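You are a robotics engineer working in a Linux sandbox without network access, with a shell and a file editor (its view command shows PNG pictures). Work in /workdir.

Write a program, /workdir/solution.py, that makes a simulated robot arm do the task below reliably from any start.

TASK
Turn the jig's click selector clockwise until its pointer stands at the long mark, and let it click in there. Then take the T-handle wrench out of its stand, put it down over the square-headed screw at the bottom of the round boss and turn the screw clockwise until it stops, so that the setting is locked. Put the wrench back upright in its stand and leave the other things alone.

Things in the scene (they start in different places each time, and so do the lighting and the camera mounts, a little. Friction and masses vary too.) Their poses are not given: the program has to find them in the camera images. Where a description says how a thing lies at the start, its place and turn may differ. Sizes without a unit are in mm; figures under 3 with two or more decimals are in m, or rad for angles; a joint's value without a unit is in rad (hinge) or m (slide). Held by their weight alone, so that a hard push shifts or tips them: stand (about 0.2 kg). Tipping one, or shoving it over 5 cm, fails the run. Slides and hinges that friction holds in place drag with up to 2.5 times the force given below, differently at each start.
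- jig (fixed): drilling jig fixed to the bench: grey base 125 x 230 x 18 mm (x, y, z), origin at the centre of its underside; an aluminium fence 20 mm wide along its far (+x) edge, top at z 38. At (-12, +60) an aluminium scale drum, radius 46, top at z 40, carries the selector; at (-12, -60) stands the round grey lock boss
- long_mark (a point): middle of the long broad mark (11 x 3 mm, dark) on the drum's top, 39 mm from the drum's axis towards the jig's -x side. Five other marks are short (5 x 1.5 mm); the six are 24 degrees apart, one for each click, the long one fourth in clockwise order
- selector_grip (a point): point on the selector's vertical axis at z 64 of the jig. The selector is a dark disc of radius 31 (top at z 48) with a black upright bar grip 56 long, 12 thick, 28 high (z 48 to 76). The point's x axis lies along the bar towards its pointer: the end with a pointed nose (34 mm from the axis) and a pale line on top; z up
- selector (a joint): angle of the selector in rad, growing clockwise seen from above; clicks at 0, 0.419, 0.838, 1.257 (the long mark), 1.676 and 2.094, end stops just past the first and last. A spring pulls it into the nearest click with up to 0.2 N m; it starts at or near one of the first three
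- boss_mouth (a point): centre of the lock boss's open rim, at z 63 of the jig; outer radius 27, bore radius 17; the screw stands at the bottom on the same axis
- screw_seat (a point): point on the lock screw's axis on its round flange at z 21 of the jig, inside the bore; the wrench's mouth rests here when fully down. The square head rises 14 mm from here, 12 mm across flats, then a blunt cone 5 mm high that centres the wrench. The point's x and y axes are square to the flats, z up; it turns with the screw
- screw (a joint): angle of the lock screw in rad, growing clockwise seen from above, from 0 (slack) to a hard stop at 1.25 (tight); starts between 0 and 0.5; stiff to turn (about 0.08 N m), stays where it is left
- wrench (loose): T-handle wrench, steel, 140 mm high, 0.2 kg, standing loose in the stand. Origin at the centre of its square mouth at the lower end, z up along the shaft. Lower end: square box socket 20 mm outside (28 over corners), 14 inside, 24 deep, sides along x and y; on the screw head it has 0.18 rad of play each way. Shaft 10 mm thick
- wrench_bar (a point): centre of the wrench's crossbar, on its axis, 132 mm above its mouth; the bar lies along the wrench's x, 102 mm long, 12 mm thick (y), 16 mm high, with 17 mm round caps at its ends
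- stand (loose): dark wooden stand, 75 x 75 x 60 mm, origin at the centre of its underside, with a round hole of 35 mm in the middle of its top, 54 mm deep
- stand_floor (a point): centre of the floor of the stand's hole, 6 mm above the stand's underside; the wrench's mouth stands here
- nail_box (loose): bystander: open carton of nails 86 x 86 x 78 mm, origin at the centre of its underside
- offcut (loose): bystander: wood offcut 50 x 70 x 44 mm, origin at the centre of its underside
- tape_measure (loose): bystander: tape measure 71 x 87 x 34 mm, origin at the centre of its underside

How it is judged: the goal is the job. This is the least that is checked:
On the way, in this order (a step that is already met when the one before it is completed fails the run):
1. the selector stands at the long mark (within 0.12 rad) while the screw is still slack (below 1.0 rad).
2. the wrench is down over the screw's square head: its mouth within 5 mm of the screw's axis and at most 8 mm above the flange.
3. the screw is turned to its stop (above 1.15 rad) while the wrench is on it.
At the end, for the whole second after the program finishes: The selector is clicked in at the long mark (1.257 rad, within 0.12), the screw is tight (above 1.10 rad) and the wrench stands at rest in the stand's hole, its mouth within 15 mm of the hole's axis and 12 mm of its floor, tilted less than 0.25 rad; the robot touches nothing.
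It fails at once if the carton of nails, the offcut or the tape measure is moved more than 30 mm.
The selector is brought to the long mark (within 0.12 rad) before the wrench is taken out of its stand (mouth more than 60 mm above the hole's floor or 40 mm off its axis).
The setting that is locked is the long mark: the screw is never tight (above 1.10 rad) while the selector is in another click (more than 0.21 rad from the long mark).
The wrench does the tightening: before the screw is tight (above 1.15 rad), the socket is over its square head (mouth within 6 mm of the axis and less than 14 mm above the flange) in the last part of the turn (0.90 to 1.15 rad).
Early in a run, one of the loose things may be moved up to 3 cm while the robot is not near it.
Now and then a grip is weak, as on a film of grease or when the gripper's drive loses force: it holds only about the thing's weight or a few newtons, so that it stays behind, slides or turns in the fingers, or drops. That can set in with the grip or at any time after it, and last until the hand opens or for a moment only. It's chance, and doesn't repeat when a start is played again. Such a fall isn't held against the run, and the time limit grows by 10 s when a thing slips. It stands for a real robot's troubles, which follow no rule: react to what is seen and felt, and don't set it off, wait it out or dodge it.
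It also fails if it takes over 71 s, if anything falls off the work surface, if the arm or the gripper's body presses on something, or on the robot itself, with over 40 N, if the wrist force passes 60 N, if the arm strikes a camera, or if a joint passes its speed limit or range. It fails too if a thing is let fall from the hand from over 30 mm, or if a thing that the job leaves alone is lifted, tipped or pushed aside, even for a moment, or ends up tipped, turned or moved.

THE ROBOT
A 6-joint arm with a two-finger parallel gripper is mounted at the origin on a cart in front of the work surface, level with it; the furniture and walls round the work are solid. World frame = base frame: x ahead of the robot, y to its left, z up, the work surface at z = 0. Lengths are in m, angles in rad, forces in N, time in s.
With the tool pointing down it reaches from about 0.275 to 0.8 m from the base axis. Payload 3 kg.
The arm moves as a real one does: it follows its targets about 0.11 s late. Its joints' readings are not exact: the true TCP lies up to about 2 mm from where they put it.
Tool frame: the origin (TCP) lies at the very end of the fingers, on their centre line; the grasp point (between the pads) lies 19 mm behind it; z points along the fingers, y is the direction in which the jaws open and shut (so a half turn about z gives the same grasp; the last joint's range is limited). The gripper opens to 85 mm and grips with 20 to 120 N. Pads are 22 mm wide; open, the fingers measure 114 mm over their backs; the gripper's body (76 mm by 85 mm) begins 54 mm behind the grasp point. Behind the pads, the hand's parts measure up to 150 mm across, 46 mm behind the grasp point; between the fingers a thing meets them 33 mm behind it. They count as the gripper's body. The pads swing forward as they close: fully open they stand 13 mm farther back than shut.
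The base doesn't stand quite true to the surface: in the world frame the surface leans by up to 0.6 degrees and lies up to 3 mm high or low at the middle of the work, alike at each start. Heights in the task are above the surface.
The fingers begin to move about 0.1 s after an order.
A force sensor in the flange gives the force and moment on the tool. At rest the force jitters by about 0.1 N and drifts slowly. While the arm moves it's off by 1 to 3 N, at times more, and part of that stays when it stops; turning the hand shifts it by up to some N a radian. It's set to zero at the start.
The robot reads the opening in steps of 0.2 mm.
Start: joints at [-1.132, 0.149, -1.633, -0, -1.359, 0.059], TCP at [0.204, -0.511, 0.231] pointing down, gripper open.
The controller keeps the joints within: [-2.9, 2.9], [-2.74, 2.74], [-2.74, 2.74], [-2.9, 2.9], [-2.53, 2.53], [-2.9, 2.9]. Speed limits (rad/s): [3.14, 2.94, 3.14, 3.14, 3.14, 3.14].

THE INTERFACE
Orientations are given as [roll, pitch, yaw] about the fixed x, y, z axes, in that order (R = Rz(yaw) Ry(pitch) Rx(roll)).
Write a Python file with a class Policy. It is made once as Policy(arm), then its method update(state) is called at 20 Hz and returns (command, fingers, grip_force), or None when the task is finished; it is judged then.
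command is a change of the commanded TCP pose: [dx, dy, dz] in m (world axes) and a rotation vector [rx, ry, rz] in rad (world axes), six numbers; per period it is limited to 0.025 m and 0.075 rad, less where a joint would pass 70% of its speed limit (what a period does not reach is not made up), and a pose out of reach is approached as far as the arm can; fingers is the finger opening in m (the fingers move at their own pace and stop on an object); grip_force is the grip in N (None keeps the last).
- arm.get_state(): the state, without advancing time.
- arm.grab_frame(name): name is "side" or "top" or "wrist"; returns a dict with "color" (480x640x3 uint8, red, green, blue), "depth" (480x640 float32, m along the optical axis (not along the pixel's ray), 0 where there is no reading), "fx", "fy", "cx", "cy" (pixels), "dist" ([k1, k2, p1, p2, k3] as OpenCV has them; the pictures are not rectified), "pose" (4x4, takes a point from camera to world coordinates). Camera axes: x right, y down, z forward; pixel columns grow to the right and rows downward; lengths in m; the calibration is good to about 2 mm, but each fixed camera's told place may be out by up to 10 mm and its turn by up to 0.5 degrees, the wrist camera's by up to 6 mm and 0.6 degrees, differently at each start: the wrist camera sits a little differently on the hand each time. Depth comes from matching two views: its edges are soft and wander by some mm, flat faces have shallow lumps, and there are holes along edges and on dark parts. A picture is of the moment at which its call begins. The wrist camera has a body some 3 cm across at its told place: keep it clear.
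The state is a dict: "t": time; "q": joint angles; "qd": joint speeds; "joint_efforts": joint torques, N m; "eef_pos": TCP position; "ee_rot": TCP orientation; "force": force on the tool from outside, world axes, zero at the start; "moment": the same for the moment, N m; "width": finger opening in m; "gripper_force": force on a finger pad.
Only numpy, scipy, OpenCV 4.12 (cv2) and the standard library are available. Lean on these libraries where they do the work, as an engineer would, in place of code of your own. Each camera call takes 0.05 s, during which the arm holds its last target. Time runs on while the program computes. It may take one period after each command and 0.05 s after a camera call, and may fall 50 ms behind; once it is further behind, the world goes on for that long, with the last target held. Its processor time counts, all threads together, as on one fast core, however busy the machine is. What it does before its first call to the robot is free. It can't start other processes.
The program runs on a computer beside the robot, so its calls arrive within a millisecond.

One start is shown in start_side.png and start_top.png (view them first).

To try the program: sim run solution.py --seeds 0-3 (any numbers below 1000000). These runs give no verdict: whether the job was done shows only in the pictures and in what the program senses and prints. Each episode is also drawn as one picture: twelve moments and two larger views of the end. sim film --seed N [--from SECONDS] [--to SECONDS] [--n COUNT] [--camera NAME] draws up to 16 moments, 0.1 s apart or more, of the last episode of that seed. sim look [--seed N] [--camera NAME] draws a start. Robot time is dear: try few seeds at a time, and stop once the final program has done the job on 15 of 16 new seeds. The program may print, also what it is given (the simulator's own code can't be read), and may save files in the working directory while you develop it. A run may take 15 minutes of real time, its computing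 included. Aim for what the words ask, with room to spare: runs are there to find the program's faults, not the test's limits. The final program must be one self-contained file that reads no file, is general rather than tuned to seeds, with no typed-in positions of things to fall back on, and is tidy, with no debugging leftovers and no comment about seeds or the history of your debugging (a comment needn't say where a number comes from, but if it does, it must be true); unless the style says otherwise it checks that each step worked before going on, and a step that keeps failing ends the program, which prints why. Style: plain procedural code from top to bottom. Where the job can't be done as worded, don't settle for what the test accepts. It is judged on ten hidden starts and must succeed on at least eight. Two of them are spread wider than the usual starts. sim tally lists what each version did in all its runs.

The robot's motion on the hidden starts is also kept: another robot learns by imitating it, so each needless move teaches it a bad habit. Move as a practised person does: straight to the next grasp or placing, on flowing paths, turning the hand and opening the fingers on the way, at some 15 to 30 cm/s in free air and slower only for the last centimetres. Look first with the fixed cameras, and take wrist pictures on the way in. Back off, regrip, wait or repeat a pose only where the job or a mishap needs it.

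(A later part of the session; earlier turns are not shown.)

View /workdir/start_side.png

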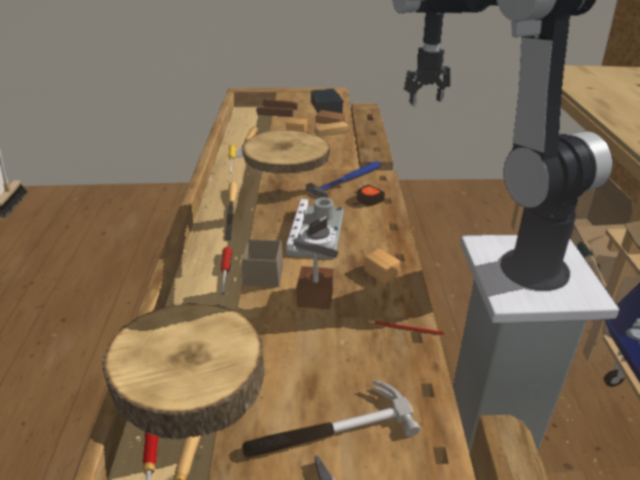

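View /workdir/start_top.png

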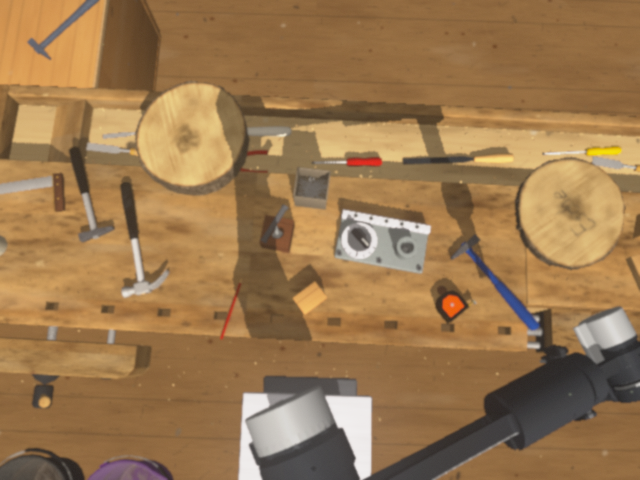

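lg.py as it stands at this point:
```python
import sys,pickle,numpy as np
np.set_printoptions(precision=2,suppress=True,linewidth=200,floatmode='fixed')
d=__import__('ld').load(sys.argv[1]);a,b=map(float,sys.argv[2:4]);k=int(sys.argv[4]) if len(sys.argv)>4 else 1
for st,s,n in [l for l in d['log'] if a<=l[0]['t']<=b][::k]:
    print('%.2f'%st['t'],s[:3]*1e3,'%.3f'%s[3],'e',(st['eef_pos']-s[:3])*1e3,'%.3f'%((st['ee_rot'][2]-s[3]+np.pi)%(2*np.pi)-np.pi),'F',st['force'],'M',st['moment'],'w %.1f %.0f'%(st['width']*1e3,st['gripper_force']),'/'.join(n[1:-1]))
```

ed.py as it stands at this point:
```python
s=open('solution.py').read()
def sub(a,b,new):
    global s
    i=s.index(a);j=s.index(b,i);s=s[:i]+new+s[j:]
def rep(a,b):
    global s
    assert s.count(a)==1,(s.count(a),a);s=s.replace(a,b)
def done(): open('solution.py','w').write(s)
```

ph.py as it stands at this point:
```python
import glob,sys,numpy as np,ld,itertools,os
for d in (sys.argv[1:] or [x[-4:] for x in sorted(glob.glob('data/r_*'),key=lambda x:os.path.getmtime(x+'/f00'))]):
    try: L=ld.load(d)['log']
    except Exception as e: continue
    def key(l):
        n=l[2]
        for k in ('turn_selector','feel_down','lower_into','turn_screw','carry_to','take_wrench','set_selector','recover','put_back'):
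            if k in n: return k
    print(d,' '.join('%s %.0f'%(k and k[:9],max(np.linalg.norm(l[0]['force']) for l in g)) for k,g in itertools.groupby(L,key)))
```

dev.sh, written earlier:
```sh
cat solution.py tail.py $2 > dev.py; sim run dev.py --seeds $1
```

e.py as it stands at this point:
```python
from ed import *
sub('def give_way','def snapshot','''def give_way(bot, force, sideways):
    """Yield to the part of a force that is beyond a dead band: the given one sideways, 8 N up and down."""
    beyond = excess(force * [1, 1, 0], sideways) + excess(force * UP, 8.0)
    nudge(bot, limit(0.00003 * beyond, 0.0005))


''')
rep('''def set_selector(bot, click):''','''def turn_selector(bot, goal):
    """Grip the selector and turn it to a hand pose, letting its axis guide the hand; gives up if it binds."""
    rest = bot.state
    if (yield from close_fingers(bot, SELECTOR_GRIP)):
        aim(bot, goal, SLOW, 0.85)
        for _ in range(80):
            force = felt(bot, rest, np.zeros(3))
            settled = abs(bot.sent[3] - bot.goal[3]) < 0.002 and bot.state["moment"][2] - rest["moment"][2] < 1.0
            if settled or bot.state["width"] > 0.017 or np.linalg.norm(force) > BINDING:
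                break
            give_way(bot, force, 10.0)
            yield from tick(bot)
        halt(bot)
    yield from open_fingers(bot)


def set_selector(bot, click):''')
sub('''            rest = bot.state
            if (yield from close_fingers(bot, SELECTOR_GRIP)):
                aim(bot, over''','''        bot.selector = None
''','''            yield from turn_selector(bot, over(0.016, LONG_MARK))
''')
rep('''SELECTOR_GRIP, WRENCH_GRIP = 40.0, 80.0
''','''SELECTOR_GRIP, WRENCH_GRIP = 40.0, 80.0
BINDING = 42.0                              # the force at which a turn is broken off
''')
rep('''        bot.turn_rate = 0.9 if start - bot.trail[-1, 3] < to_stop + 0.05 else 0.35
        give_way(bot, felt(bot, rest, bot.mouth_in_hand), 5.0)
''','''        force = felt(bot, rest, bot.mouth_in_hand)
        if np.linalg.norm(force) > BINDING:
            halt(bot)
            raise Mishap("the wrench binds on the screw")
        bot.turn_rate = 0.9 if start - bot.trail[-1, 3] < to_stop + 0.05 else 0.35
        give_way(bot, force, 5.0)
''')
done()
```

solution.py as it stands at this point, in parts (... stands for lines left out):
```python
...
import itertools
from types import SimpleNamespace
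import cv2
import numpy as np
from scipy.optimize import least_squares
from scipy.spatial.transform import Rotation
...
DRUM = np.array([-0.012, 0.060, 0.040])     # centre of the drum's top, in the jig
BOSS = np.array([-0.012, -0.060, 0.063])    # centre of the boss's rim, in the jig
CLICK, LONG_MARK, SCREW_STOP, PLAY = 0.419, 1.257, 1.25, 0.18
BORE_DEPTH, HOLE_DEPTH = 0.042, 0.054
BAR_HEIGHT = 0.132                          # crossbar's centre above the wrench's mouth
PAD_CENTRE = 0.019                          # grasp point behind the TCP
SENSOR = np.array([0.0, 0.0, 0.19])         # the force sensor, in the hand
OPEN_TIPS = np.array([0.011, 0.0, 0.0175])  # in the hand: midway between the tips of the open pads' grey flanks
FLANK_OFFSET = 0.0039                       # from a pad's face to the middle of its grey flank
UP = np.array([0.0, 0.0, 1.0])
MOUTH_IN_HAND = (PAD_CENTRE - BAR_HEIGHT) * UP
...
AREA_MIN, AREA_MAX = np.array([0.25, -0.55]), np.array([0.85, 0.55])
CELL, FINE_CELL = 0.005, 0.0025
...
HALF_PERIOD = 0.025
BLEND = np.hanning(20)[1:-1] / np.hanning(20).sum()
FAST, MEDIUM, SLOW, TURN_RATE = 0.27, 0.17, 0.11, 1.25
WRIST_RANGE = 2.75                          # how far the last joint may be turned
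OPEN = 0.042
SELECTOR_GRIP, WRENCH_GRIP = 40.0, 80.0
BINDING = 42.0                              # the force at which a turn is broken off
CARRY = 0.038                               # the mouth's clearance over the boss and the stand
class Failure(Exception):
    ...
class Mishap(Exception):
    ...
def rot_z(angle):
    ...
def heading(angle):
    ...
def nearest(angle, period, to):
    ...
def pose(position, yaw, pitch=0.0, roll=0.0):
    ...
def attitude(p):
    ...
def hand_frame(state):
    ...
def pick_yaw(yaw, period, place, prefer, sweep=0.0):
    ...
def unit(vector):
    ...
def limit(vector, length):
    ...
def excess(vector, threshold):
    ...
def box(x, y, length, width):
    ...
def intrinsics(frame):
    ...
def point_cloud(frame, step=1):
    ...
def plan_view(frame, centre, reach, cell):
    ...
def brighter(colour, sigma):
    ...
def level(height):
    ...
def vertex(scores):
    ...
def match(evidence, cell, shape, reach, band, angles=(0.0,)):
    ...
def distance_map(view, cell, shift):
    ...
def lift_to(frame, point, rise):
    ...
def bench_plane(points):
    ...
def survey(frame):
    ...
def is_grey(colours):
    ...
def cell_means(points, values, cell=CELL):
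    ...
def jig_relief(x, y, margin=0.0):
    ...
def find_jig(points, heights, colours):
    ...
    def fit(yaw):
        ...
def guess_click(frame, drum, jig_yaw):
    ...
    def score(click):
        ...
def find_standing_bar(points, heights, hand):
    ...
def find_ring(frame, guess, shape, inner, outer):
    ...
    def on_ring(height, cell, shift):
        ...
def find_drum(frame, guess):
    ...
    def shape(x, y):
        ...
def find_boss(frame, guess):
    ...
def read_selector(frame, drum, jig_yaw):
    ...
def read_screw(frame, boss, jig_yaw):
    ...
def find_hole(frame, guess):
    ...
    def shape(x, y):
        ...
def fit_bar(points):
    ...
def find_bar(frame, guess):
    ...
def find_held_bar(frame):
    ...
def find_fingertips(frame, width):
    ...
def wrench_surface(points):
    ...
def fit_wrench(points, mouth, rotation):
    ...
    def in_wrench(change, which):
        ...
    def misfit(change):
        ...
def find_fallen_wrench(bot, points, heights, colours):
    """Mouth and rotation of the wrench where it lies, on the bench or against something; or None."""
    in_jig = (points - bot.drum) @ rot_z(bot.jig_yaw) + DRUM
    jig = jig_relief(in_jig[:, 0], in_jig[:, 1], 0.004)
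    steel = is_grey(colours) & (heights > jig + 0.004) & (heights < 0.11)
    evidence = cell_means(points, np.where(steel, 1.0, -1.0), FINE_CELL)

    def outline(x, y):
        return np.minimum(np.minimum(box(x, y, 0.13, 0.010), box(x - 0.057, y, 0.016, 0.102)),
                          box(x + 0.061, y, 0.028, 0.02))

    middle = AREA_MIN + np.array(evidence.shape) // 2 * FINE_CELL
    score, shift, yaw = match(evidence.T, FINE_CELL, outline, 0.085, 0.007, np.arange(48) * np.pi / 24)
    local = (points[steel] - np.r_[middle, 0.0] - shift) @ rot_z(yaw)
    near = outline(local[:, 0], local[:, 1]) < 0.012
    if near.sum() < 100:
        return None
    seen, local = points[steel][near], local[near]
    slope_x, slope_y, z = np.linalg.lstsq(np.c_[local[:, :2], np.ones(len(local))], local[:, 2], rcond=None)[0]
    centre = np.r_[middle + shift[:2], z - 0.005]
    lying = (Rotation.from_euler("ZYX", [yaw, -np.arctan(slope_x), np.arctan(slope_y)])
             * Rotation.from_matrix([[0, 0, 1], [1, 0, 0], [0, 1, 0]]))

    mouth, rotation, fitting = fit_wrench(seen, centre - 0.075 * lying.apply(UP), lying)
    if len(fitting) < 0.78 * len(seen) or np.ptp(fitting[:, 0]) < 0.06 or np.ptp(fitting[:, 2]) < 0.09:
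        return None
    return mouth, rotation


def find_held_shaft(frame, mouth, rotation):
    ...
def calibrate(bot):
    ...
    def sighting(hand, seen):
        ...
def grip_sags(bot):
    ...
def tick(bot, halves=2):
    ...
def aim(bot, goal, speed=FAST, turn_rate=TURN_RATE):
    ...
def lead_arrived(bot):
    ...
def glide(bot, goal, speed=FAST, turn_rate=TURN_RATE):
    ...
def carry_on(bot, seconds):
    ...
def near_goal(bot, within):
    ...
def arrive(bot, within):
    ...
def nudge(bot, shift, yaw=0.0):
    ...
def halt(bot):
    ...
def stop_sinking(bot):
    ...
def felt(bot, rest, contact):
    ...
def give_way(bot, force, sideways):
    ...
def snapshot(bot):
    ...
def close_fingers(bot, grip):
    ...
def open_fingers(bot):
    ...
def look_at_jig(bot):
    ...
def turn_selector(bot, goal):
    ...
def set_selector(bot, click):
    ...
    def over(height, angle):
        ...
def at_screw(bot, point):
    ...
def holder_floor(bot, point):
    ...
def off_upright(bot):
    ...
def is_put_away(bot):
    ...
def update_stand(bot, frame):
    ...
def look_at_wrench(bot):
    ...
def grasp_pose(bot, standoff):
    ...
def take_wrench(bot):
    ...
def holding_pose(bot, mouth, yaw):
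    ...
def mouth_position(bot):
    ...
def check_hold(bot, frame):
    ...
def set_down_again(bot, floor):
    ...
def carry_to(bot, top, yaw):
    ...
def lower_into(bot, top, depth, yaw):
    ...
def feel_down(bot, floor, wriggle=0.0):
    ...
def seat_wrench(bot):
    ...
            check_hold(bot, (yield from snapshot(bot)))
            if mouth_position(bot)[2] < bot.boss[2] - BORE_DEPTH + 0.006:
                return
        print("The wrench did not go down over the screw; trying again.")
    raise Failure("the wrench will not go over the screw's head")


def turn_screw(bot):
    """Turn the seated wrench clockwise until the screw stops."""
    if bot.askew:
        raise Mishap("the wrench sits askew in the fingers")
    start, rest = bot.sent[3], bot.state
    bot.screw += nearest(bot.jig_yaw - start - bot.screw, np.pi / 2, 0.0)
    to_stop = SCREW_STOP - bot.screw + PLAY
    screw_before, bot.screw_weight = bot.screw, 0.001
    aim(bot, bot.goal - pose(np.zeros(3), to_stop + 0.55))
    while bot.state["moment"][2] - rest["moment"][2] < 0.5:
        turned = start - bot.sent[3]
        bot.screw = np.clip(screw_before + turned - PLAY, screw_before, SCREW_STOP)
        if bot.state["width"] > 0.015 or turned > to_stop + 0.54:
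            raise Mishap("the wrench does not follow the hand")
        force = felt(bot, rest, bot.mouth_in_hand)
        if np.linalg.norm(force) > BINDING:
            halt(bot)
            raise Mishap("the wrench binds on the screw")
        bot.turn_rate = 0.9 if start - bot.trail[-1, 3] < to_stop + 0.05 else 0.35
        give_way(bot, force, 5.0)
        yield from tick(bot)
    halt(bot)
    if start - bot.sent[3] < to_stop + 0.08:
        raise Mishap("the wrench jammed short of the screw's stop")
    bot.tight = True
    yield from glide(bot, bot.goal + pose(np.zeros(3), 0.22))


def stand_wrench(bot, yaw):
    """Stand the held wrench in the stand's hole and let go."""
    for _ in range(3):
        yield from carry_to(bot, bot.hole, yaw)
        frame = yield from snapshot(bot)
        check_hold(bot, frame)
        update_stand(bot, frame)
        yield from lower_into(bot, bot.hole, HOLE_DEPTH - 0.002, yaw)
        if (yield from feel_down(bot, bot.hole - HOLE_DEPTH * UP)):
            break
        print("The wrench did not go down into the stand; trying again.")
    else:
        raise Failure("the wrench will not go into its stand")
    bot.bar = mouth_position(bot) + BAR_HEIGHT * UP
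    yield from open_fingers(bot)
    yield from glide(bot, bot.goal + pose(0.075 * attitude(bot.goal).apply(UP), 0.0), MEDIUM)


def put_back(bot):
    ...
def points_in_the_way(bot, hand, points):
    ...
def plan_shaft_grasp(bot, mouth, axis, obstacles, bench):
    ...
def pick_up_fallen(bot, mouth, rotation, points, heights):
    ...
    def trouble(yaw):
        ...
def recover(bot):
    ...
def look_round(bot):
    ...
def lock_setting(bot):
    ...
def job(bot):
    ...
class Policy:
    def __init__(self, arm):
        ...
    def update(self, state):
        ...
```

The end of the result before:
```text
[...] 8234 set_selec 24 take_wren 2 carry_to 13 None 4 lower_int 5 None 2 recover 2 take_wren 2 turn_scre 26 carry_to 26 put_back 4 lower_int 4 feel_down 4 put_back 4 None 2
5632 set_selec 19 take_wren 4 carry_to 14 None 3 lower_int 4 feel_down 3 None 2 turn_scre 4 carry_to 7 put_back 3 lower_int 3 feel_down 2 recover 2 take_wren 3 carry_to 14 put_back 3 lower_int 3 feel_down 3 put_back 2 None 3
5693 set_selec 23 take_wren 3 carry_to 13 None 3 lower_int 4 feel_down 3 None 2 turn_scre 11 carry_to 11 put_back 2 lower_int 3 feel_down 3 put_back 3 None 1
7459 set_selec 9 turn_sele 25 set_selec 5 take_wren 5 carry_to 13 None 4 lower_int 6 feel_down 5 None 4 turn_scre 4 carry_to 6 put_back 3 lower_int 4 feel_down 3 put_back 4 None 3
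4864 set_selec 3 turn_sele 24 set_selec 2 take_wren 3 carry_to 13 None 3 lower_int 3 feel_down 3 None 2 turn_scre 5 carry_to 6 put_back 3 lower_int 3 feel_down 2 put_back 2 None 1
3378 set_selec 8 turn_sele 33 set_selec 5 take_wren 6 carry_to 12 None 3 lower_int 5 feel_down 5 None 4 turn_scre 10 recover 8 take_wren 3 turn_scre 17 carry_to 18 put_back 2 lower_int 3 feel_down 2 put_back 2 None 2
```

```bash
cd /workdir && python3 lg.py 4864 2.9 5.6 2 | cut -c1-150; echo; python3 lg.py 3378 13.9 16.6 2 | cut -c1-150
```

```text
2.92 [517.41 -70.15 129.09] 0.980 e [ -2.84 -32.75  19.45] -0.001 F [ 1.59 -0.18  0.18] M [ 0.00 -0.02 -0.04] w 42.0 0 set_selector/look_at_jig/snapsh
3.07 [519.10 -53.94 118.00] 0.980 e [ -0.96 -22.98  18.58] 0.000 F [1.09 0.21 0.58] M [ 0.03 -0.03 -0.05] w 42.0 0 set_selector/carry_on
3.17 [520.53 -47.42 105.71] 0.980 e [ -1.09 -15.22  21.00] -0.000 F [1.40 0.57 0.22] M [ 0.03 -0.04 -0.05] w 42.0 0 set_selector/look_at_jig/snapshot
3.32 [522.32 -46.22  87.51] 0.978 e [-1.52 -3.14 22.35] 0.004 F [ 2.07  1.17 -0.32] M [ 0.06 -0.04 -0.07] w 42.0 0 set_selector/glide
3.42 [523.79 -45.69  72.40] 0.971 e [-1.53 -1.47 24.86] 0.010 F [ 1.05 -0.20 -0.21] M [ 0.02 -0.02 -0.04] w 42.0 0 set_selector/arrive
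3.52 [524.73 -45.40  62.65] 0.961 e [-1.13 -1.19 18.44] 0.014 F [ 2.23 -0.42  0.60] M [ 0.04 -0.04 -0.06] w 42.0 0 set_selector/arrive
3.62 [525.06 -45.32  59.28] 0.955 e [-1.26 -0.98  8.12] 0.010 F [ 2.44 -0.16 -0.42] M [-0.00 -0.05 -0.08] w 42.0 0 set_selector/arrive
3.72 [525.09 -45.31  58.96] 0.955 e [-0.95 -0.80  1.48] 0.004 F [ 2.38  0.16 -0.83] M [ 0.00 -0.04 -0.07] w 42.0 0 set_selector/turn_selector/close_fi
3.82 [525.09 -45.31  58.96] 0.955 e [-0.35 -0.68  0.22] 0.001 F [ 2.18  0.27 -0.23] M [ 0.00 -0.06 -0.09] w 36.1 0 set_selector/turn_selector/close_fi
3.92 [525.09 -45.31  58.96] 0.955 e [-0.10 -0.60  0.23] 0.000 F [ 2.60 -0.05 -0.27] M [-0.01 -0.06 -0.08] w 21.2 0 set_selector/turn_selector/close_fi
4.02 [525.09 -45.31  59.10] 0.954 e [ 0.22 -0.71  0.21] 0.001 F [ 1.05 -5.91 12.82] M [-0.83  0.39  0.04] w 11.0 47 set_selector/turn_selector
4.12 [525.09 -45.31  59.38] 0.945 e [ 0.23 -0.70 -0.07] 0.011 F [ 1.04 -5.84 12.93] M [-0.86  0.47 -0.05] w 11.0 47 set_selector/turn_selector
4.22 [525.09 -45.31  59.68] 0.906 e [ 0.23 -0.70 -0.37] 0.043 F [ 1.29 -6.65 13.23] M [-0.90  0.47  0.08] w 11.0 47 set_selector/turn_selector
4.32 [525.09 -45.31  59.97] 0.837 e [ 0.22 -0.70 -0.66] 0.088 F [ 1.31 -5.64 12.68] M [-0.95  0.46  0.43] w 11.0 48 set_selector/turn_selector
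4.42 [525.09 -45.31  60.31] 0.753 e [ 0.21 -0.70 -0.99] 0.120 F [-0.62 -5.88 14.14] M [-0.93  0.62  0.93] w 11.0 55 set_selector/turn_selector
4.52 [525.09 -45.31  60.76] 0.668 e [ 0.21 -0.69 -1.43] 0.132 F [-2.28 -4.41 16.53] M [-0.90  0.85  1.41] w 11.0 66 set_selector/turn_selector
4.62 [525.09 -45.31  61.37] 0.583 e [ 0.20 -0.68 -2.02] 0.135 F [-3.57 -4.76 18.57] M [-0.84  1.10  1.73] w 11.0 75 set_selector/turn_selector
4.72 [525.09 -45.31  62.09] 0.498 e [ 0.18 -0.67 -2.74] 0.136 F [-4.21 -3.90 20.16] M [-0.70  1.25  1.82] w 11.0 78 set_selector/turn_selector
4.82 [525.09 -45.31  62.74] 0.413 e [ 0.14 -0.65 -3.38] 0.136 F [-1.89 -2.88 17.72] M [-0.59  0.70  1.77] w 11.0 76 set_selector/turn_selector
4.92 [525.09 -45.31  63.36] 0.328 e [ 0.10 -0.63 -4.00] 0.136 F [-0.45 -2.34 17.91] M [-0.44  0.55  1.79] w 11.0 76 set_selector/turn_selector
5.02 [525.09 -45.31  63.93] 0.244 e [ 0.08 -0.61 -4.56] 0.135 F [ 1.09 -1.69 18.28] M [-0.29  0.29  1.88] w 11.0 79 set_selector/turn_selector
5.12 [525.09 -45.31  63.93] 0.175 e [ 0.04 -0.59 -4.46] 0.120 F [ 4.46 -1.47  1.86] M [-0.30 -0.35  1.97] w 11.0 80 set_selector/turn_selector
5.22 [525.09 -45.31  63.93] 0.137 e [ 0.03 -0.57 -4.47] 0.082 F [ 4.57 -1.46  1.40] M [-0.17 -0.31  1.79] w 11.0 77 set_selector/turn_selector
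5.32 [525.09 -45.31  63.93] 0.128 e [ 0.02 -0.55 -4.49] 0.038 F [ 4.58  0.29 -1.23] M [ 0.01 -0.40  1.40] w 11.0 64 set_selector/turn_selector
5.42 [525.09 -45.31  63.93] 0.127 e [-0.01 -0.54 -4.52] 0.011 F [ 8.09  0.37 -5.55] M [ 0.13 -1.03  0.86] w 11.0 50 set_selector/turn_selector/open_fi
5.52 [525.09 -45.31  63.93] 0.127 e [-0.02 -0.52 -4.49] 0.002 F [ 12.41  -0.09 -21.06] M [ 0.10 -1.75  0.35] w 11.0 42 set_selector/turn_selector/open

13.92 [482.88  42.46 141.10] -0.980 e [ 0.11 -0.31  0.58] 0.140 F [-1.92 -1.09 -1.82] M [-0.59  0.10  0.22] w 10.4 79 lock_setting/turn_screw
14.02 [482.88  42.46 141.10] -1.070 e [ 0.10 -0.32  0.58] 0.140 F [-0.61 -0.88 -1.03] M [-0.62  0.16  0.17] w 10.4 79 lock_setting/turn_screw
14.12 [482.88  42.46 141.10] -1.160 e [ 0.09 -0.32  0.58] 0.140 F [-1.26 -0.22 -1.53] M [-0.64  0.23  0.22] w 10.4 79 lock_setting/turn_screw
14.22 [482.88  42.46 141.10] -1.250 e [ 0.09 -0.32  0.58] 0.140 F [-1.86 -1.51 -1.23] M [-0.68  0.32  0.19] w 10.4 79 lock_setting/turn_screw
14.32 [482.88  42.46 141.10] -1.340 e [ 0.08 -0.32  0.58] 0.140 F [-1.55 -1.53 -1.05] M [-0.70  0.37  0.16] w 10.4 79 lock_setting/turn_screw
14.42 [482.88  42.46 141.10] -1.430 e [ 0.07 -0.33  0.58] 0.140 F [-1.31 -2.65 -1.65] M [-0.70  0.46  0.13] w 10.4 79 lock_setting/turn_screw
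14.52 [482.88  42.46 141.10] -1.520 e [ 0.06 -0.32  0.57] 0.140 F [-1.56 -2.16  0.13] M [-0.71  0.50  0.16] w 10.4 79 lock_setting/turn_screw
14.62 [482.88  42.46 141.10] -1.610 e [ 0.06 -0.32  0.58] 0.140 F [-2.78 -2.12 -0.80] M [-0.70  0.59  0.15] w 10.4 79 lock_setting/turn_screw
14.72 [482.88  42.46 141.10] -1.699 e [ 0.05 -0.32  0.58] 0.138 F [-2.47 -3.36 -2.25] M [-0.68  0.72  0.12] w 10.4 79 lock_setting/turn_screw
14.82 [482.88  42.46 141.10] -1.774 e [ 0.05 -0.32  0.57] 0.125 F [-1.63 -3.88 -0.25] M [-0.68  0.75  0.09] w 10.4 79 lock_setting/turn_screw
14.92 [482.88  42.46 141.10] -1.829 e [ 0.04 -0.32  0.57] 0.098 F [-2.26 -3.31 -0.44] M [-0.65  0.83  0.11] w 10.4 79 lock_setting/turn_screw
15.02 [482.88  42.46 141.10] -1.867 e [ 0.03 -0.32  0.57] 0.073 F [-2.46 -3.94 -1.04] M [-0.60  0.90  0.11] w 10.4 79 lock_setting/turn_screw
15.12 [482.88  42.46 141.10] -1.902 e [ 0.03 -0.32  0.56] 0.061 F [-3.13 -4.27 -0.98] M [-0.61  0.91  0.15] w 10.4 79 lock_setting/turn_screw
15.22 [482.88  42.46 141.10] -1.937 e [ 0.02 -0.32  0.56] 0.057 F [-3.19 -3.98 -1.19] M [-0.60  0.92  0.25] w 10.4 79 lock_setting/turn_screw
15.32 [482.88  42.46 141.11] -1.972 e [ 0.03 -0.32  0.46] 0.057 F [-3.66 -3.71  6.44] M [-0.59  0.91  0.33] w 10.4 80 lock_setting/turn_screw
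15.42 [482.88  42.46 141.19] -2.007 e [ 0.02 -0.33  0.30] 0.057 F [-3.61 -4.16  6.94] M [-0.58  0.88  0.42] w 10.4 81 lock_setting/turn_screw
15.52 [482.88  42.46 141.19] -2.042 e [-0.00 -0.32  0.27] 0.057 F [-3.94 -3.67  4.77] M [-0.56  0.87  0.46] w 10.4 80 lock_setting/turn_screw
15.62 [482.88  42.46 141.19] -2.077 e [-0.01 -0.32  0.26] 0.057 F [-4.38 -4.35  2.66] M [-0.53  0.91  0.53] w 10.4 80 lock_setting/turn_screw
15.72 [482.88  42.46 141.19] -2.112 e [-0.02 -0.32  0.24] 0.058 F [-4.20 -3.92  1.75] M [-0.50  0.90  0.60] w 10.4 80 lock_setting/turn_screw
15.82 [482.88  42.46 141.19] -2.147 e [-0.03 -0.32  0.24] 0.058 F [-4.59 -3.89  1.01] M [-0.46  0.96  0.54] w 10.4 80 lock_setting/turn_screw
15.92 [482.88  42.46 141.19] -2.182 e [-0.04 -0.32  0.23] 0.058 F [-4.53 -5.02  1.12] M [-0.49  0.96  0.54] w 10.4 80 lock_setting/turn_screw
16.02 [482.88  42.46 141.19] -2.217 e [-0.05 -0.32  0.22] 0.057 F [-3.43 -4.59 -0.23] M [-0.47  1.02  0.45] w 10.4 80 lock_setting/turn_screw
16.12 [482.88  42.46 141.19] -2.251 e [-0.07 -0.32  0.21] 0.054 F [-4.56 -5.01 -0.45] M [-0.44  1.14  0.17] w 10.4 80 lock_setting/turn_screw
16.22 [482.88  42.46 141.19] -2.275 e [-0.06 -0.31  0.21] 0.046 F [-4.22 -4.41 -0.04] M [-0.42  1.07  0.44] w 10.4 80 lock_setting/turn_screw
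16.32 [482.88  42.46 141.40] -2.285 e [-0.07 -0.32  0.00] 0.026 F [-5.26 -5.51 -1.57] M [-0.42  1.14  0.12] w 10.4 79 lock_setting/recover/open_finger
16.42 [482.88  42.46 141.40] -2.287 e [-0.07 -0.32  0.00] 0.010 F [-5.35 -4.73 -0.65] M [-0.40  1.12  0.11] w 10.4 79 lock_setting/recover/open_finger
16.52 [482.88  42.46 141.96] -2.287 e [-0.05 -0.29 -0.86] 0.002 F [-1.57 -3.64 -0.10] M [ 0.02  0.01 -0.13] w 23.8 0 lock_setting/recover/glide
```

```bash
cd /workdir && cat > scp.py <<'EOF'
import glob,sys,numpy as np,ld,itertools,os,pickle
np.set_printoptions(precision=2,suppress=True,linewidth=250,floatmode='fixed')
for d in (sys.argv[1:] or [x[-4:] for x in sorted(glob.glob('data/r_*'),key=lambda x:os.path.getmtime(x+'/f00'))]):
    try: L=ld.load(d)['log']
    except Exception as e: continue
    fr=[pickle.load(open(f,'rb')) for f in sorted(glob.glob('data/r_%s/f*'%d))]
    for k,g in itertools.groupby(L,lambda l:'turn_screw' in l[2]):
        if not k: continue
        g=list(g); t0=g[0][0]['t']; b=[f for f in fr if f['st']['t']<=t0+.01]
        b=max(b,key=lambda f:f['st']['t'])['bot']
        start=g[0][1][3]; sc=b['screw']+((b['jig_yaw']-start-b['screw']+np.pi/4)%(np.pi/2)-np.pi/4)
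        a=np.array([(start-l[0]['ee_rot'][2]+1)%(2*np.pi)-1 for l in g])-(1.25-sc+.18)
        m=np.array([l[0]['moment'][2] for l in g]); r=m[0]; m=m-r; n=np.argmax(a)+1
        x=np.r_[-.8,-.6,-.4,-.2,np.arange(-.1,.45,.05)]
        print(d,'sc %.2f rest %5.2f'%(sc,r),' '.join('%5.2f'%v if v==v else '     ' for v in np.interp(x,a[:n],m[:n],np.nan,np.nan)),'max %.2f at %.2f'%(m.max(),a.max()))
print(' '*23,' '.join('%5.2f'%v for v in x))
EOF
python3 scp.py
```

```text
3864 sc 0.33 rest  0.02  0.15  0.18  0.18  0.18  0.18  0.17  0.16  0.18  0.19  0.35  0.49                         max 0.58 at 0.25
1507 sc 0.14 rest  0.09  0.11  0.10  0.07  0.07  0.05  0.05  0.05  0.05  0.14  0.29  0.41  0.50                   max 0.52 at 0.28
3952 sc 0.42 rest -0.02  0.05  0.14  0.14  0.17  0.16  0.14  0.14  0.14  0.26  0.40  0.48                         max 0.58 at 0.25
3636 sc 0.40 rest  0.04  0.02  0.18  0.18  0.18  0.15  0.15  0.14  0.17  0.18  0.30  0.40  0.46  0.47             max 0.56 at 0.30
4289 sc -0.00 rest -0.06  0.27  0.25  0.27  0.27  0.25  0.24  0.24  0.25  0.27  0.40  0.50  0.54                   max 0.55 at 0.25
3011 sc 0.22 rest -0.03  0.20  0.20  0.20  0.23  0.22  0.20  0.20  0.18  0.21  0.36  0.49                         max 0.56 at 0.25
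7012 sc 0.02 rest  0.00  0.13  0.12  0.14  0.14  0.15  0.15  0.12  0.13  0.22  0.37  0.49                         max 0.60 at 0.25
3097 sc 0.48 rest  0.10 -0.01  0.15  0.13  0.11  0.11  0.12  0.09  0.09  0.14  0.34  0.46  0.53                   max 0.59 at 0.27
3834 sc 0.41 rest -0.02  0.06  0.18  0.18  0.16  0.16  0.18  0.16  0.14  0.27  0.37  0.40  0.51                   max 0.60 at 0.28
5795 sc 0.48 rest -0.01  0.02  0.16  0.20  0.18  0.18  0.18  0.20  0.20  0.26  0.41  0.53                         max 0.56 at 0.22
4871 sc 0.08 rest  0.00  0.12  0.12  0.12  0.12  0.13  0.11  0.11  0.11  0.20  0.34  0.46                         max 0.55 at 0.25
8234 sc 0.38 rest  0.00  0.17  0.19  0.19  0.20  0.20  0.19  0.19  0.20  0.26  0.45  0.54                         max 0.57 at 0.20
5632 sc 0.42 rest  0.00  0.03  0.12  0.14  0.16  0.12  0.12  0.11  0.12  0.17  0.33  0.46  0.49                   max 0.51 at 0.25
5693 sc 0.42 rest -0.06  0.09  0.24  0.26  0.25  0.25  0.25  0.23  0.22  0.25  0.39  0.50                         max 0.55 at 0.23
7459 sc 0.06 rest -0.05  0.16  0.15  0.15  0.18  0.15  0.15  0.15  0.14  0.29  0.41  0.55                         max 0.56 at 0.21
4864 sc 0.13 rest -0.04  0.19  0.16  0.21  0.17  0.19  0.18  0.18  0.15  0.21  0.40  0.50                         max 0.53 at 0.23
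3378 sc 0.17 rest  0.12  0.05  0.06  0.03 -0.01 -0.03 -0.04 -0.02 -0.02  0.01  0.16  0.25  0.33  0.35  0.39  0.25 max 0.48 at 0.51
3378 sc 1.29 rest -0.04                          0.03  0.03  0.02  0.08  0.24  0.41  0.50                         max 0.51 at 0.22
                        -0.80 -0.60 -0.40 -0.20 -0.10 -0.05  0.00  0.05  0.10  0.15  0.20  0.25  0.30  0.35  0.40
```

```bash
cd /workdir && cat > e.py <<'EOF'
from ed import *
sub('def turn_screw','def stand_wrench','''def turn_screw(bot):
    """Turn the seated wrench clockwise until the screw stops: the torque rises well above its running level."""
    if bot.askew:
        raise Mishap("the wrench sits askew in the fingers")
    start, rest = bot.sent[3], bot.state
    bot.screw += nearest(bot.jig_yaw - start - bot.screw, np.pi / 2, 0.0)
    screw_before, bot.screw_weight = bot.screw, 0.001
    to_stop = SCREW_STOP - screw_before + PLAY
    aim(bot, bot.goal - pose(np.zeros(3), to_stop + 0.45))
    running = [0.0]
    for _ in range(120):
        turned = start - nearest(bot.state["ee_rot"][2], 2 * np.pi, bot.sent[3])
        torque, force = bot.state["moment"][2] - rest["moment"][2], felt(bot, rest, bot.mouth_in_hand)
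        bot.screw = np.clip(screw_before + turned - PLAY, screw_before, SCREW_STOP)
        if bot.state["width"] > 0.015 or turned > to_stop + 0.38:
            break
        if turned < to_stop:
            running.append(torque)
        elif torque > np.median(running[-7:]) + 0.2:
            halt(bot)
            bot.tight = True
            yield from glide(bot, bot.goal + pose(np.zeros(3), 0.22))
            return
        if torque > 0.7 or np.linalg.norm(force) > BINDING:
            break
        bot.turn_rate = 0.9 if start - bot.trail[-1, 3] < to_stop + 0.05 else 0.35
        give_way(bot, force, 5.0)
        yield from tick(bot)
    halt(bot)
    raise Mishap("the wrench slipped or jammed before the screw's stop was felt")


''')
rep("aim(bot, goal, SLOW, 0.85)","aim(bot, goal, SLOW, 0.72)")
done()
EOF
python3 e.py; sh dev.sh 23-26 ver.py; python3 scp.py | tail -6; python3 ph.py | tail -4
```

```text
seed 23: ran (23.11 s, 0.11 s of it while the program computed)
  peaks (forces smoothed over 0.04 s; joint_speed as a share of its limit): {'wrist_N': 30.41, 'joint_speed': 0.36}
  printed:
    /workdir/data/r_3378
    19.91 Done: selector at the long mark, screw tight, wrench in its stand.
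    21.76 VERIFY screw (0.7586614489555359, np.float64(1.29))
seed 24: ran (22.73 s, 0.13 s of it while the program computed)
  peaks (forces smoothed over 0.04 s; joint_speed as a share of its limit): {'wrist_N': 23.74, 'joint_speed': 0.34}
  printed:
    /workdir/data/r_1304
    19.83 Done: selector at the long mark, screw tight, wrench in its stand.
    21.38 VERIFY screw (0.6855936646461487, np.float64(1.29))
seed 25: ran (20.97 s, 0.12 s of it while the program computed)
  peaks (forces smoothed over 0.04 s; joint_speed as a share of its limit): {'wrist_N': 23.24, 'joint_speed': 0.3}
  printed:
    /workdir/data/r_9284
    18.12 Done: selector at the long mark, screw tight, wrench in its stand.
    19.62 VERIFY screw (0.7334137558937073, np.float64(1.29))
seed 26: ran (22.96 s, 0.11 s of it while the program computed)
  peaks (forces smoothed over 0.04 s; joint_speed as a share of its limit): {'wrist_N': 23.58, 'joint_speed': 0.3}
  printed:
    /workdir/data/r_4800
    19.76 Done: selector at the long mark, screw tight, wrench in its stand.
    21.61 VERIFY screw (0.7089732885360718, np.float64(1.29))
seed 23 drawn, picture: /workdir/pics/film_53_23.png
seed 24 drawn, picture: /workdir/pics/film_53_24.png
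seed 25 drawn, picture: /workdir/pics/film_53_25.png
seed 26 drawn, picture: /workdir/pics/film_53_26.png
4 run
4864 sc 0.13 rest -0.04  0.19  0.16  0.21  0.17  0.19  0.18  0.18  0.15  0.21  0.40  0.50                         max 0.53 at 0.23
3378 sc 0.17 rest  0.08  0.14  0.12  0.06  0.02  0.03  0.03  0.00  0.01  0.07  0.21                               max 0.25 at 0.19
4800 sc 0.14 rest -0.03  0.16  0.18  0.18  0.20  0.20  0.17  0.16  0.18  0.20  0.36                               max 0.47 at 0.19
9284 sc 0.10 rest  0.01  0.10  0.08  0.10  0.10  0.09  0.10  0.09  0.09  0.17  0.32                               max 0.35 at 0.18
1304 sc 0.40 rest  0.04  0.05  0.14  0.17  0.15  0.14  0.14  0.15  0.13  0.17  0.34                               max 0.44 at 0.20
                        -0.80 -0.60 -0.40 -0.20 -0.10 -0.05  0.00  0.05  0.10  0.15  0.20  0.25  0.30  0.35  0.40
3378 set_selec 9 turn_sele 34 set_selec 5 take_wren 6 carry_to 12 None 2 lower_int 5 feel_down 5 None 3 turn_scre 11 carry_to 11 put_back 4 lower_int 3 feel_down 3 put_back 2 None 3
4800 set_selec 2 turn_sele 24 set_selec 2 take_wren 3 carry_to 12 None 2 lower_int 4 feel_down 3 None 2 turn_scre 3 carry_to 7 put_back 2 lower_int 4 feel_down 3 put_back 3 None 2
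9284 set_selec 3 turn_sele 24 set_selec 2 take_wren 3 carry_to 15 None 2 lower_int 2 feel_down 1 None 1 turn_scre 7 carry_to 10 put_back 1 lower_int 2 feel_down 2 put_back 2 None 2
1304 set_selec 3 turn_sele 24 set_selec 4 take_wren 4 carry_to 13 None 2 lower_int 3 feel_down 3 None 1 turn_scre 4 carry_to 5 put_back 2 lower_int 4 feel_down 3 put_back 3 None 2
```

```bash
cd /workdir && awk 'length>120{print FNR": "length}' solution.py; python3 - <<'EOF'
import ast,re
s=open('solution.py').read(); t=ast.parse(s)
names=[n.name for n in t.body if isinstance(n,(ast.FunctionDef,ast.ClassDef))]+[x.id for n in t.body if isinstance(n,ast.Assign) for x in ast.walk(n.targets[0]) if isinstance(x,ast.Name)]
print('used once:',[n for n in names if len(re.findall(r'\b'+n+r'\b',s))<2])
for f in ast.walk(t):
    if isinstance(f,ast.FunctionDef):
        st={x.id for x in ast.walk(f) if isinstance(x,ast.Name) and isinstance(x.ctx,ast.Store)}|{a.arg for a in f.args.args}; ld={x.id for x in ast.walk(f) if isinstance(x,ast.Name) and isinstance(x.ctx,ast.Load)}
        if st-ld-{'_'}: print(f.name,st-ld)
print(set(re.findall(r'bot\.(\w+)',s))-set(re.findall(r'(\w+)=',s[s.index('class Policy'):])))
EOF
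grep -n -i "seed\|debug\|open(" solution.py; sim run solution.py --seeds 100-107
```

```text
used once: ['Policy']
find_fallen_wrench {'score'}
set()
seed 100: ran (21.52 s, 0.12 s of it while the program computed)
  peaks (forces smoothed over 0.04 s; joint_speed as a share of its limit): {'wrist_N': 23.43, 'joint_speed': 0.3}
  printed:
    Done: selector at the long mark, screw tight, wrench in its stand.
seed 101: ran (24.87 s, 0.12 s of it while the program computed)
  peaks (forces smoothed over 0.04 s; joint_speed as a share of its limit): {'wrist_N': 24.62, 'joint_speed': 0.52}
  printed:
    The wrench has slipped in the fingers.
    Mishap: the wrench slipped out of the fingers.
    Done: selector at the long mark, screw tight, wrench in its stand.
seed 102: ran (20.86 s, 0.11 s of it while the program computed)
  peaks (forces smoothed over 0.04 s; joint_speed as a share of its limit): {'wrist_N': 19.53, 'joint_speed': 0.47}
  printed:
    Done: selector at the long mark, screw tight, wrench in its stand.
seed 103: ran (20.02 s, 0.12 s of it while the program computed)
  peaks (forces smoothed over 0.04 s; joint_speed as a share of its limit): {'wrist_N': 22.16, 'joint_speed': 0.42}
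  printed:
    Done: selector at the long mark, screw tight, wrench in its stand.
seed 104: ran (20.22 s, 0.12 s of it while the program computed)
  peaks (forces smoothed over 0.04 s; joint_speed as a share of its limit): {'wrist_N': 14.66, 'joint_speed': 0.45}
  printed:
    Done: selector at the long mark, screw tight, wrench in its stand.
seed 105: ran (21.97 s, 0.12 s of it while the program computed)
  peaks (forces smoothed over 0.04 s; joint_speed as a share of its limit): {'wrist_N': 18.81, 'joint_speed': 0.31}
  printed:
    Done: selector at the long mark, screw tight, wrench in its stand.
seed 106: ran (21.84 s, 0.09 s of it while the program computed)
  peaks (forces smoothed over 0.04 s; joint_speed as a share of its limit): {'wrist_N': 25.44, 'joint_speed': 0.3}
  printed:
    Done: selector at the long mark, screw tight, wrench in its stand.
seed 107: ran (23.5 s, 0.1 s of it while the program computed)
  peaks (forces smoothed over 0.04 s; joint_speed as a share of its limit): {'wrist_N': 21.76, 'joint_speed': 0.31}
  printed:
    Done: selector at the long mark, screw tight, wrench in its stand.
seed 100 drawn, picture: /workdir/pics/film_61_100.png
seed 101 drawn, picture: /workdir/pics/film_61_101.png
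seed 102 drawn, picture: /workdir/pics/film_61_102.png
seed 103 drawn, picture: /workdir/pics/film_61_103.png
seed 104 drawn, picture: /workdir/pics/film_61_104.png
seed 105 drawn, picture: /workdir/pics/film_61_105.png
seed 106 drawn, picture: /workdir/pics/film_61_106.png
seed 107 drawn, picture: /workdir/pics/film_61_107.png
8 run
```

View /workdir/pics/film_61_101.png

```bash
cd /workdir && sed -i 's/score, shift, yaw = match(evidence.T/_, shift, yaw = match(evidence.T/' solution.py && sim run solution.py --seeds 108-115; sim tally | tail -4
```

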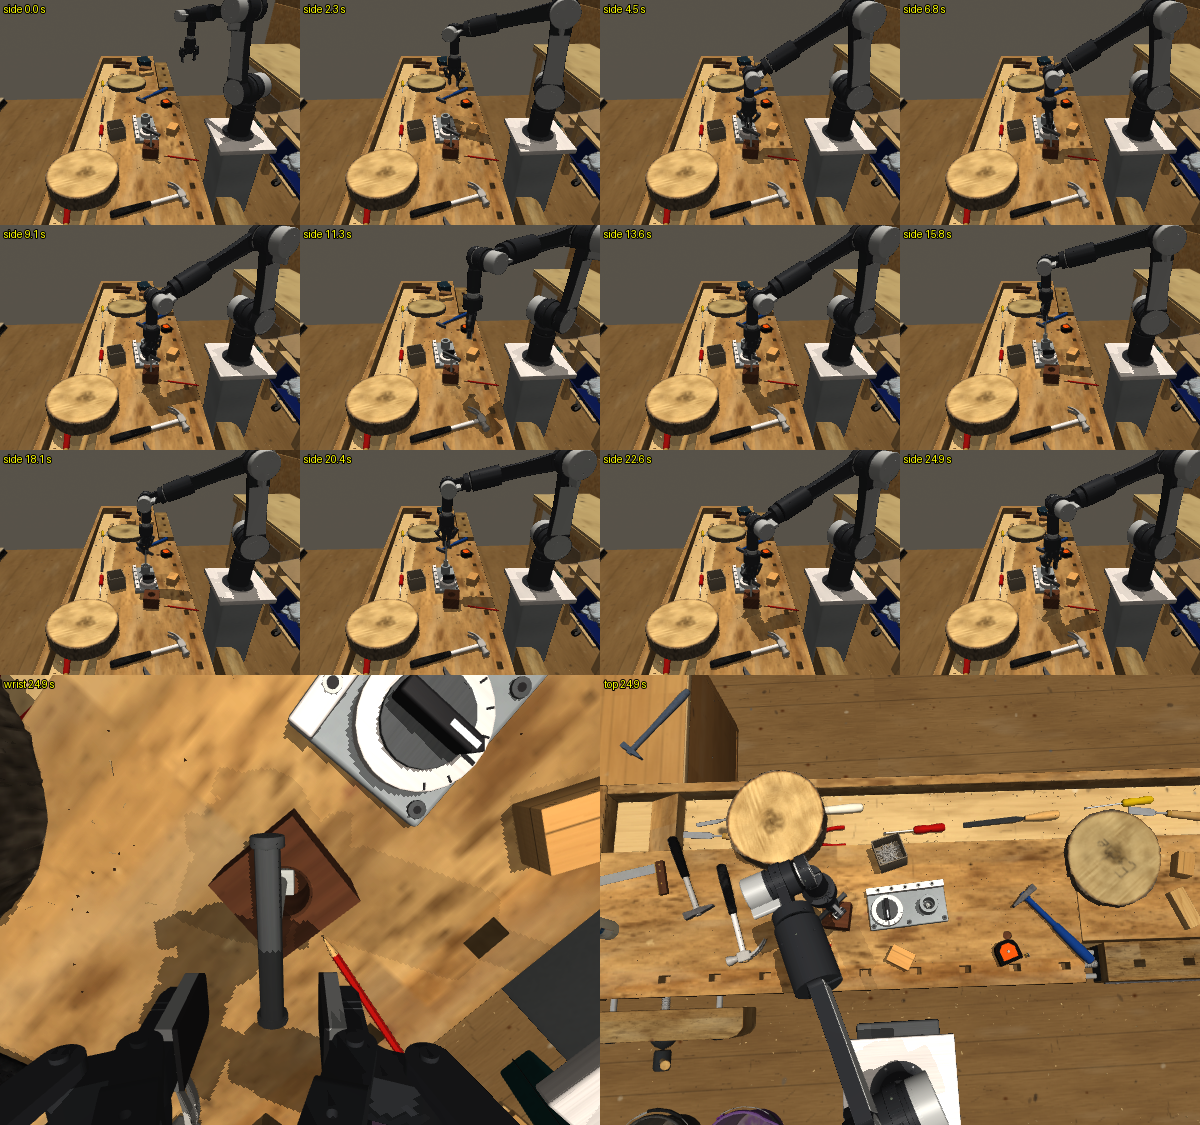

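```text
seed 108: ran (25.82 s, 0.12 s of it while the program computed)
  peaks (forces smoothed over 0.04 s; joint_speed as a share of its limit): {'wrist_N': 21.24, 'joint_speed': 0.33}
  printed:
    The wrench has slipped in the fingers.
    Mishap: the wrench slipped out of the fingers.
    Done: selector at the long mark, screw tight, wrench in its stand.
seed 109: ran (22.67 s, 0.12 s of it while the program computed)
  peaks (forces smoothed over 0.04 s; joint_speed as a share of its limit): {'wrist_N': 27.37, 'joint_speed': 0.31}
  printed:
    Done: selector at the long mark, screw tight, wrench in its stand.
seed 110: ran (20.42 s, 0.12 s of it while the program computed)
  peaks (forces smoothed over 0.04 s; joint_speed as a share of its limit): {'wrist_N': 22.5, 'joint_speed': 0.51}
  printed:
    Done: selector at the long mark, screw tight, wrench in its stand.
seed 111: ran (26.97 s, 0.12 s of it while the program computed)
  peaks (forces smoothed over 0.04 s; joint_speed as a share of its limit): {'wrist_N': 20.56, 'joint_speed': 0.35}
  printed:
    The wrench has slipped in the fingers.
    Mishap: the wrench slipped out of the fingers.
    Done: selector at the long mark, screw tight, wrench in its stand.
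seed 112: ran (20.34 s, 0.09 s of it while the program computed)
  peaks (forces smoothed over 0.04 s; joint_speed as a share of its limit): {'wrist_N': 20.53, 'joint_speed': 0.48}
  printed:
    Done: selector at the long mark, screw tight, wrench in its stand.
seed 113: ran (22.47 s, 0.12 s of it while the program computed)
  peaks (forces smoothed over 0.04 s; joint_speed as a share of its limit): {'wrist_N': 33.5, 'joint_speed': 0.3}
  printed:
    Done: selector at the long mark, screw tight, wrench in its stand.
seed 114: ran (21.21 s, 0.11 s of it while the program computed)
  peaks (forces smoothed over 0.04 s; joint_speed as a share of its limit): {'wrist_N': 17.83, 'joint_speed': 0.49}
  printed:
    Done: selector at the long mark, screw tight, wrench in its stand.
seed 115: ran (21.37 s, 0.12 s of it while the program computed)
  peaks (forces smoothed over 0.04 s; joint_speed as a share of its limit): {'wrist_N': 19.51, 'joint_speed': 0.51}
  printed:
    Done: selector at the long mark, screw tight, wrench in its stand.
seed 108 drawn, picture: /workdir/pics/film_69_108.png
seed 109 drawn, picture: /workdir/pics/film_69_109.png
seed 110 drawn, picture: /workdir/pics/film_69_110.png
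seed 111 drawn, picture: /workdir/pics/film_69_111.png
seed 112 drawn, picture: /workdir/pics/film_69_112.png
seed 113 drawn, picture: /workdir/pics/film_69_113.png
seed 114 drawn, picture: /workdir/pics/film_69_114.png
seed 115 drawn, picture: /workdir/pics/film_69_115.png
8 run
version 23, dev.py: 3 runs, on seeds 20,22-23; peak wrist force 30 N, highest fall 0 mm, largest shift of a thing to be left alone 0 mm
version 24, dev.py: 4 runs, on seeds 23-26; peak wrist force 30 N, highest fall 0 mm, largest shift of a thing to be left alone 0 mm
version 25, solution.py: 8 runs, on seeds 100-107; peak wrist force 25 N, highest fall 0 mm, largest shift of a thing to be left alone 0 mm
version 26, solution.py as it stands: 8 runs, on seeds 108-115; peak wrist force 34 N, highest fall 0 mm, largest shift of a thing to be left alone 0 mm
```

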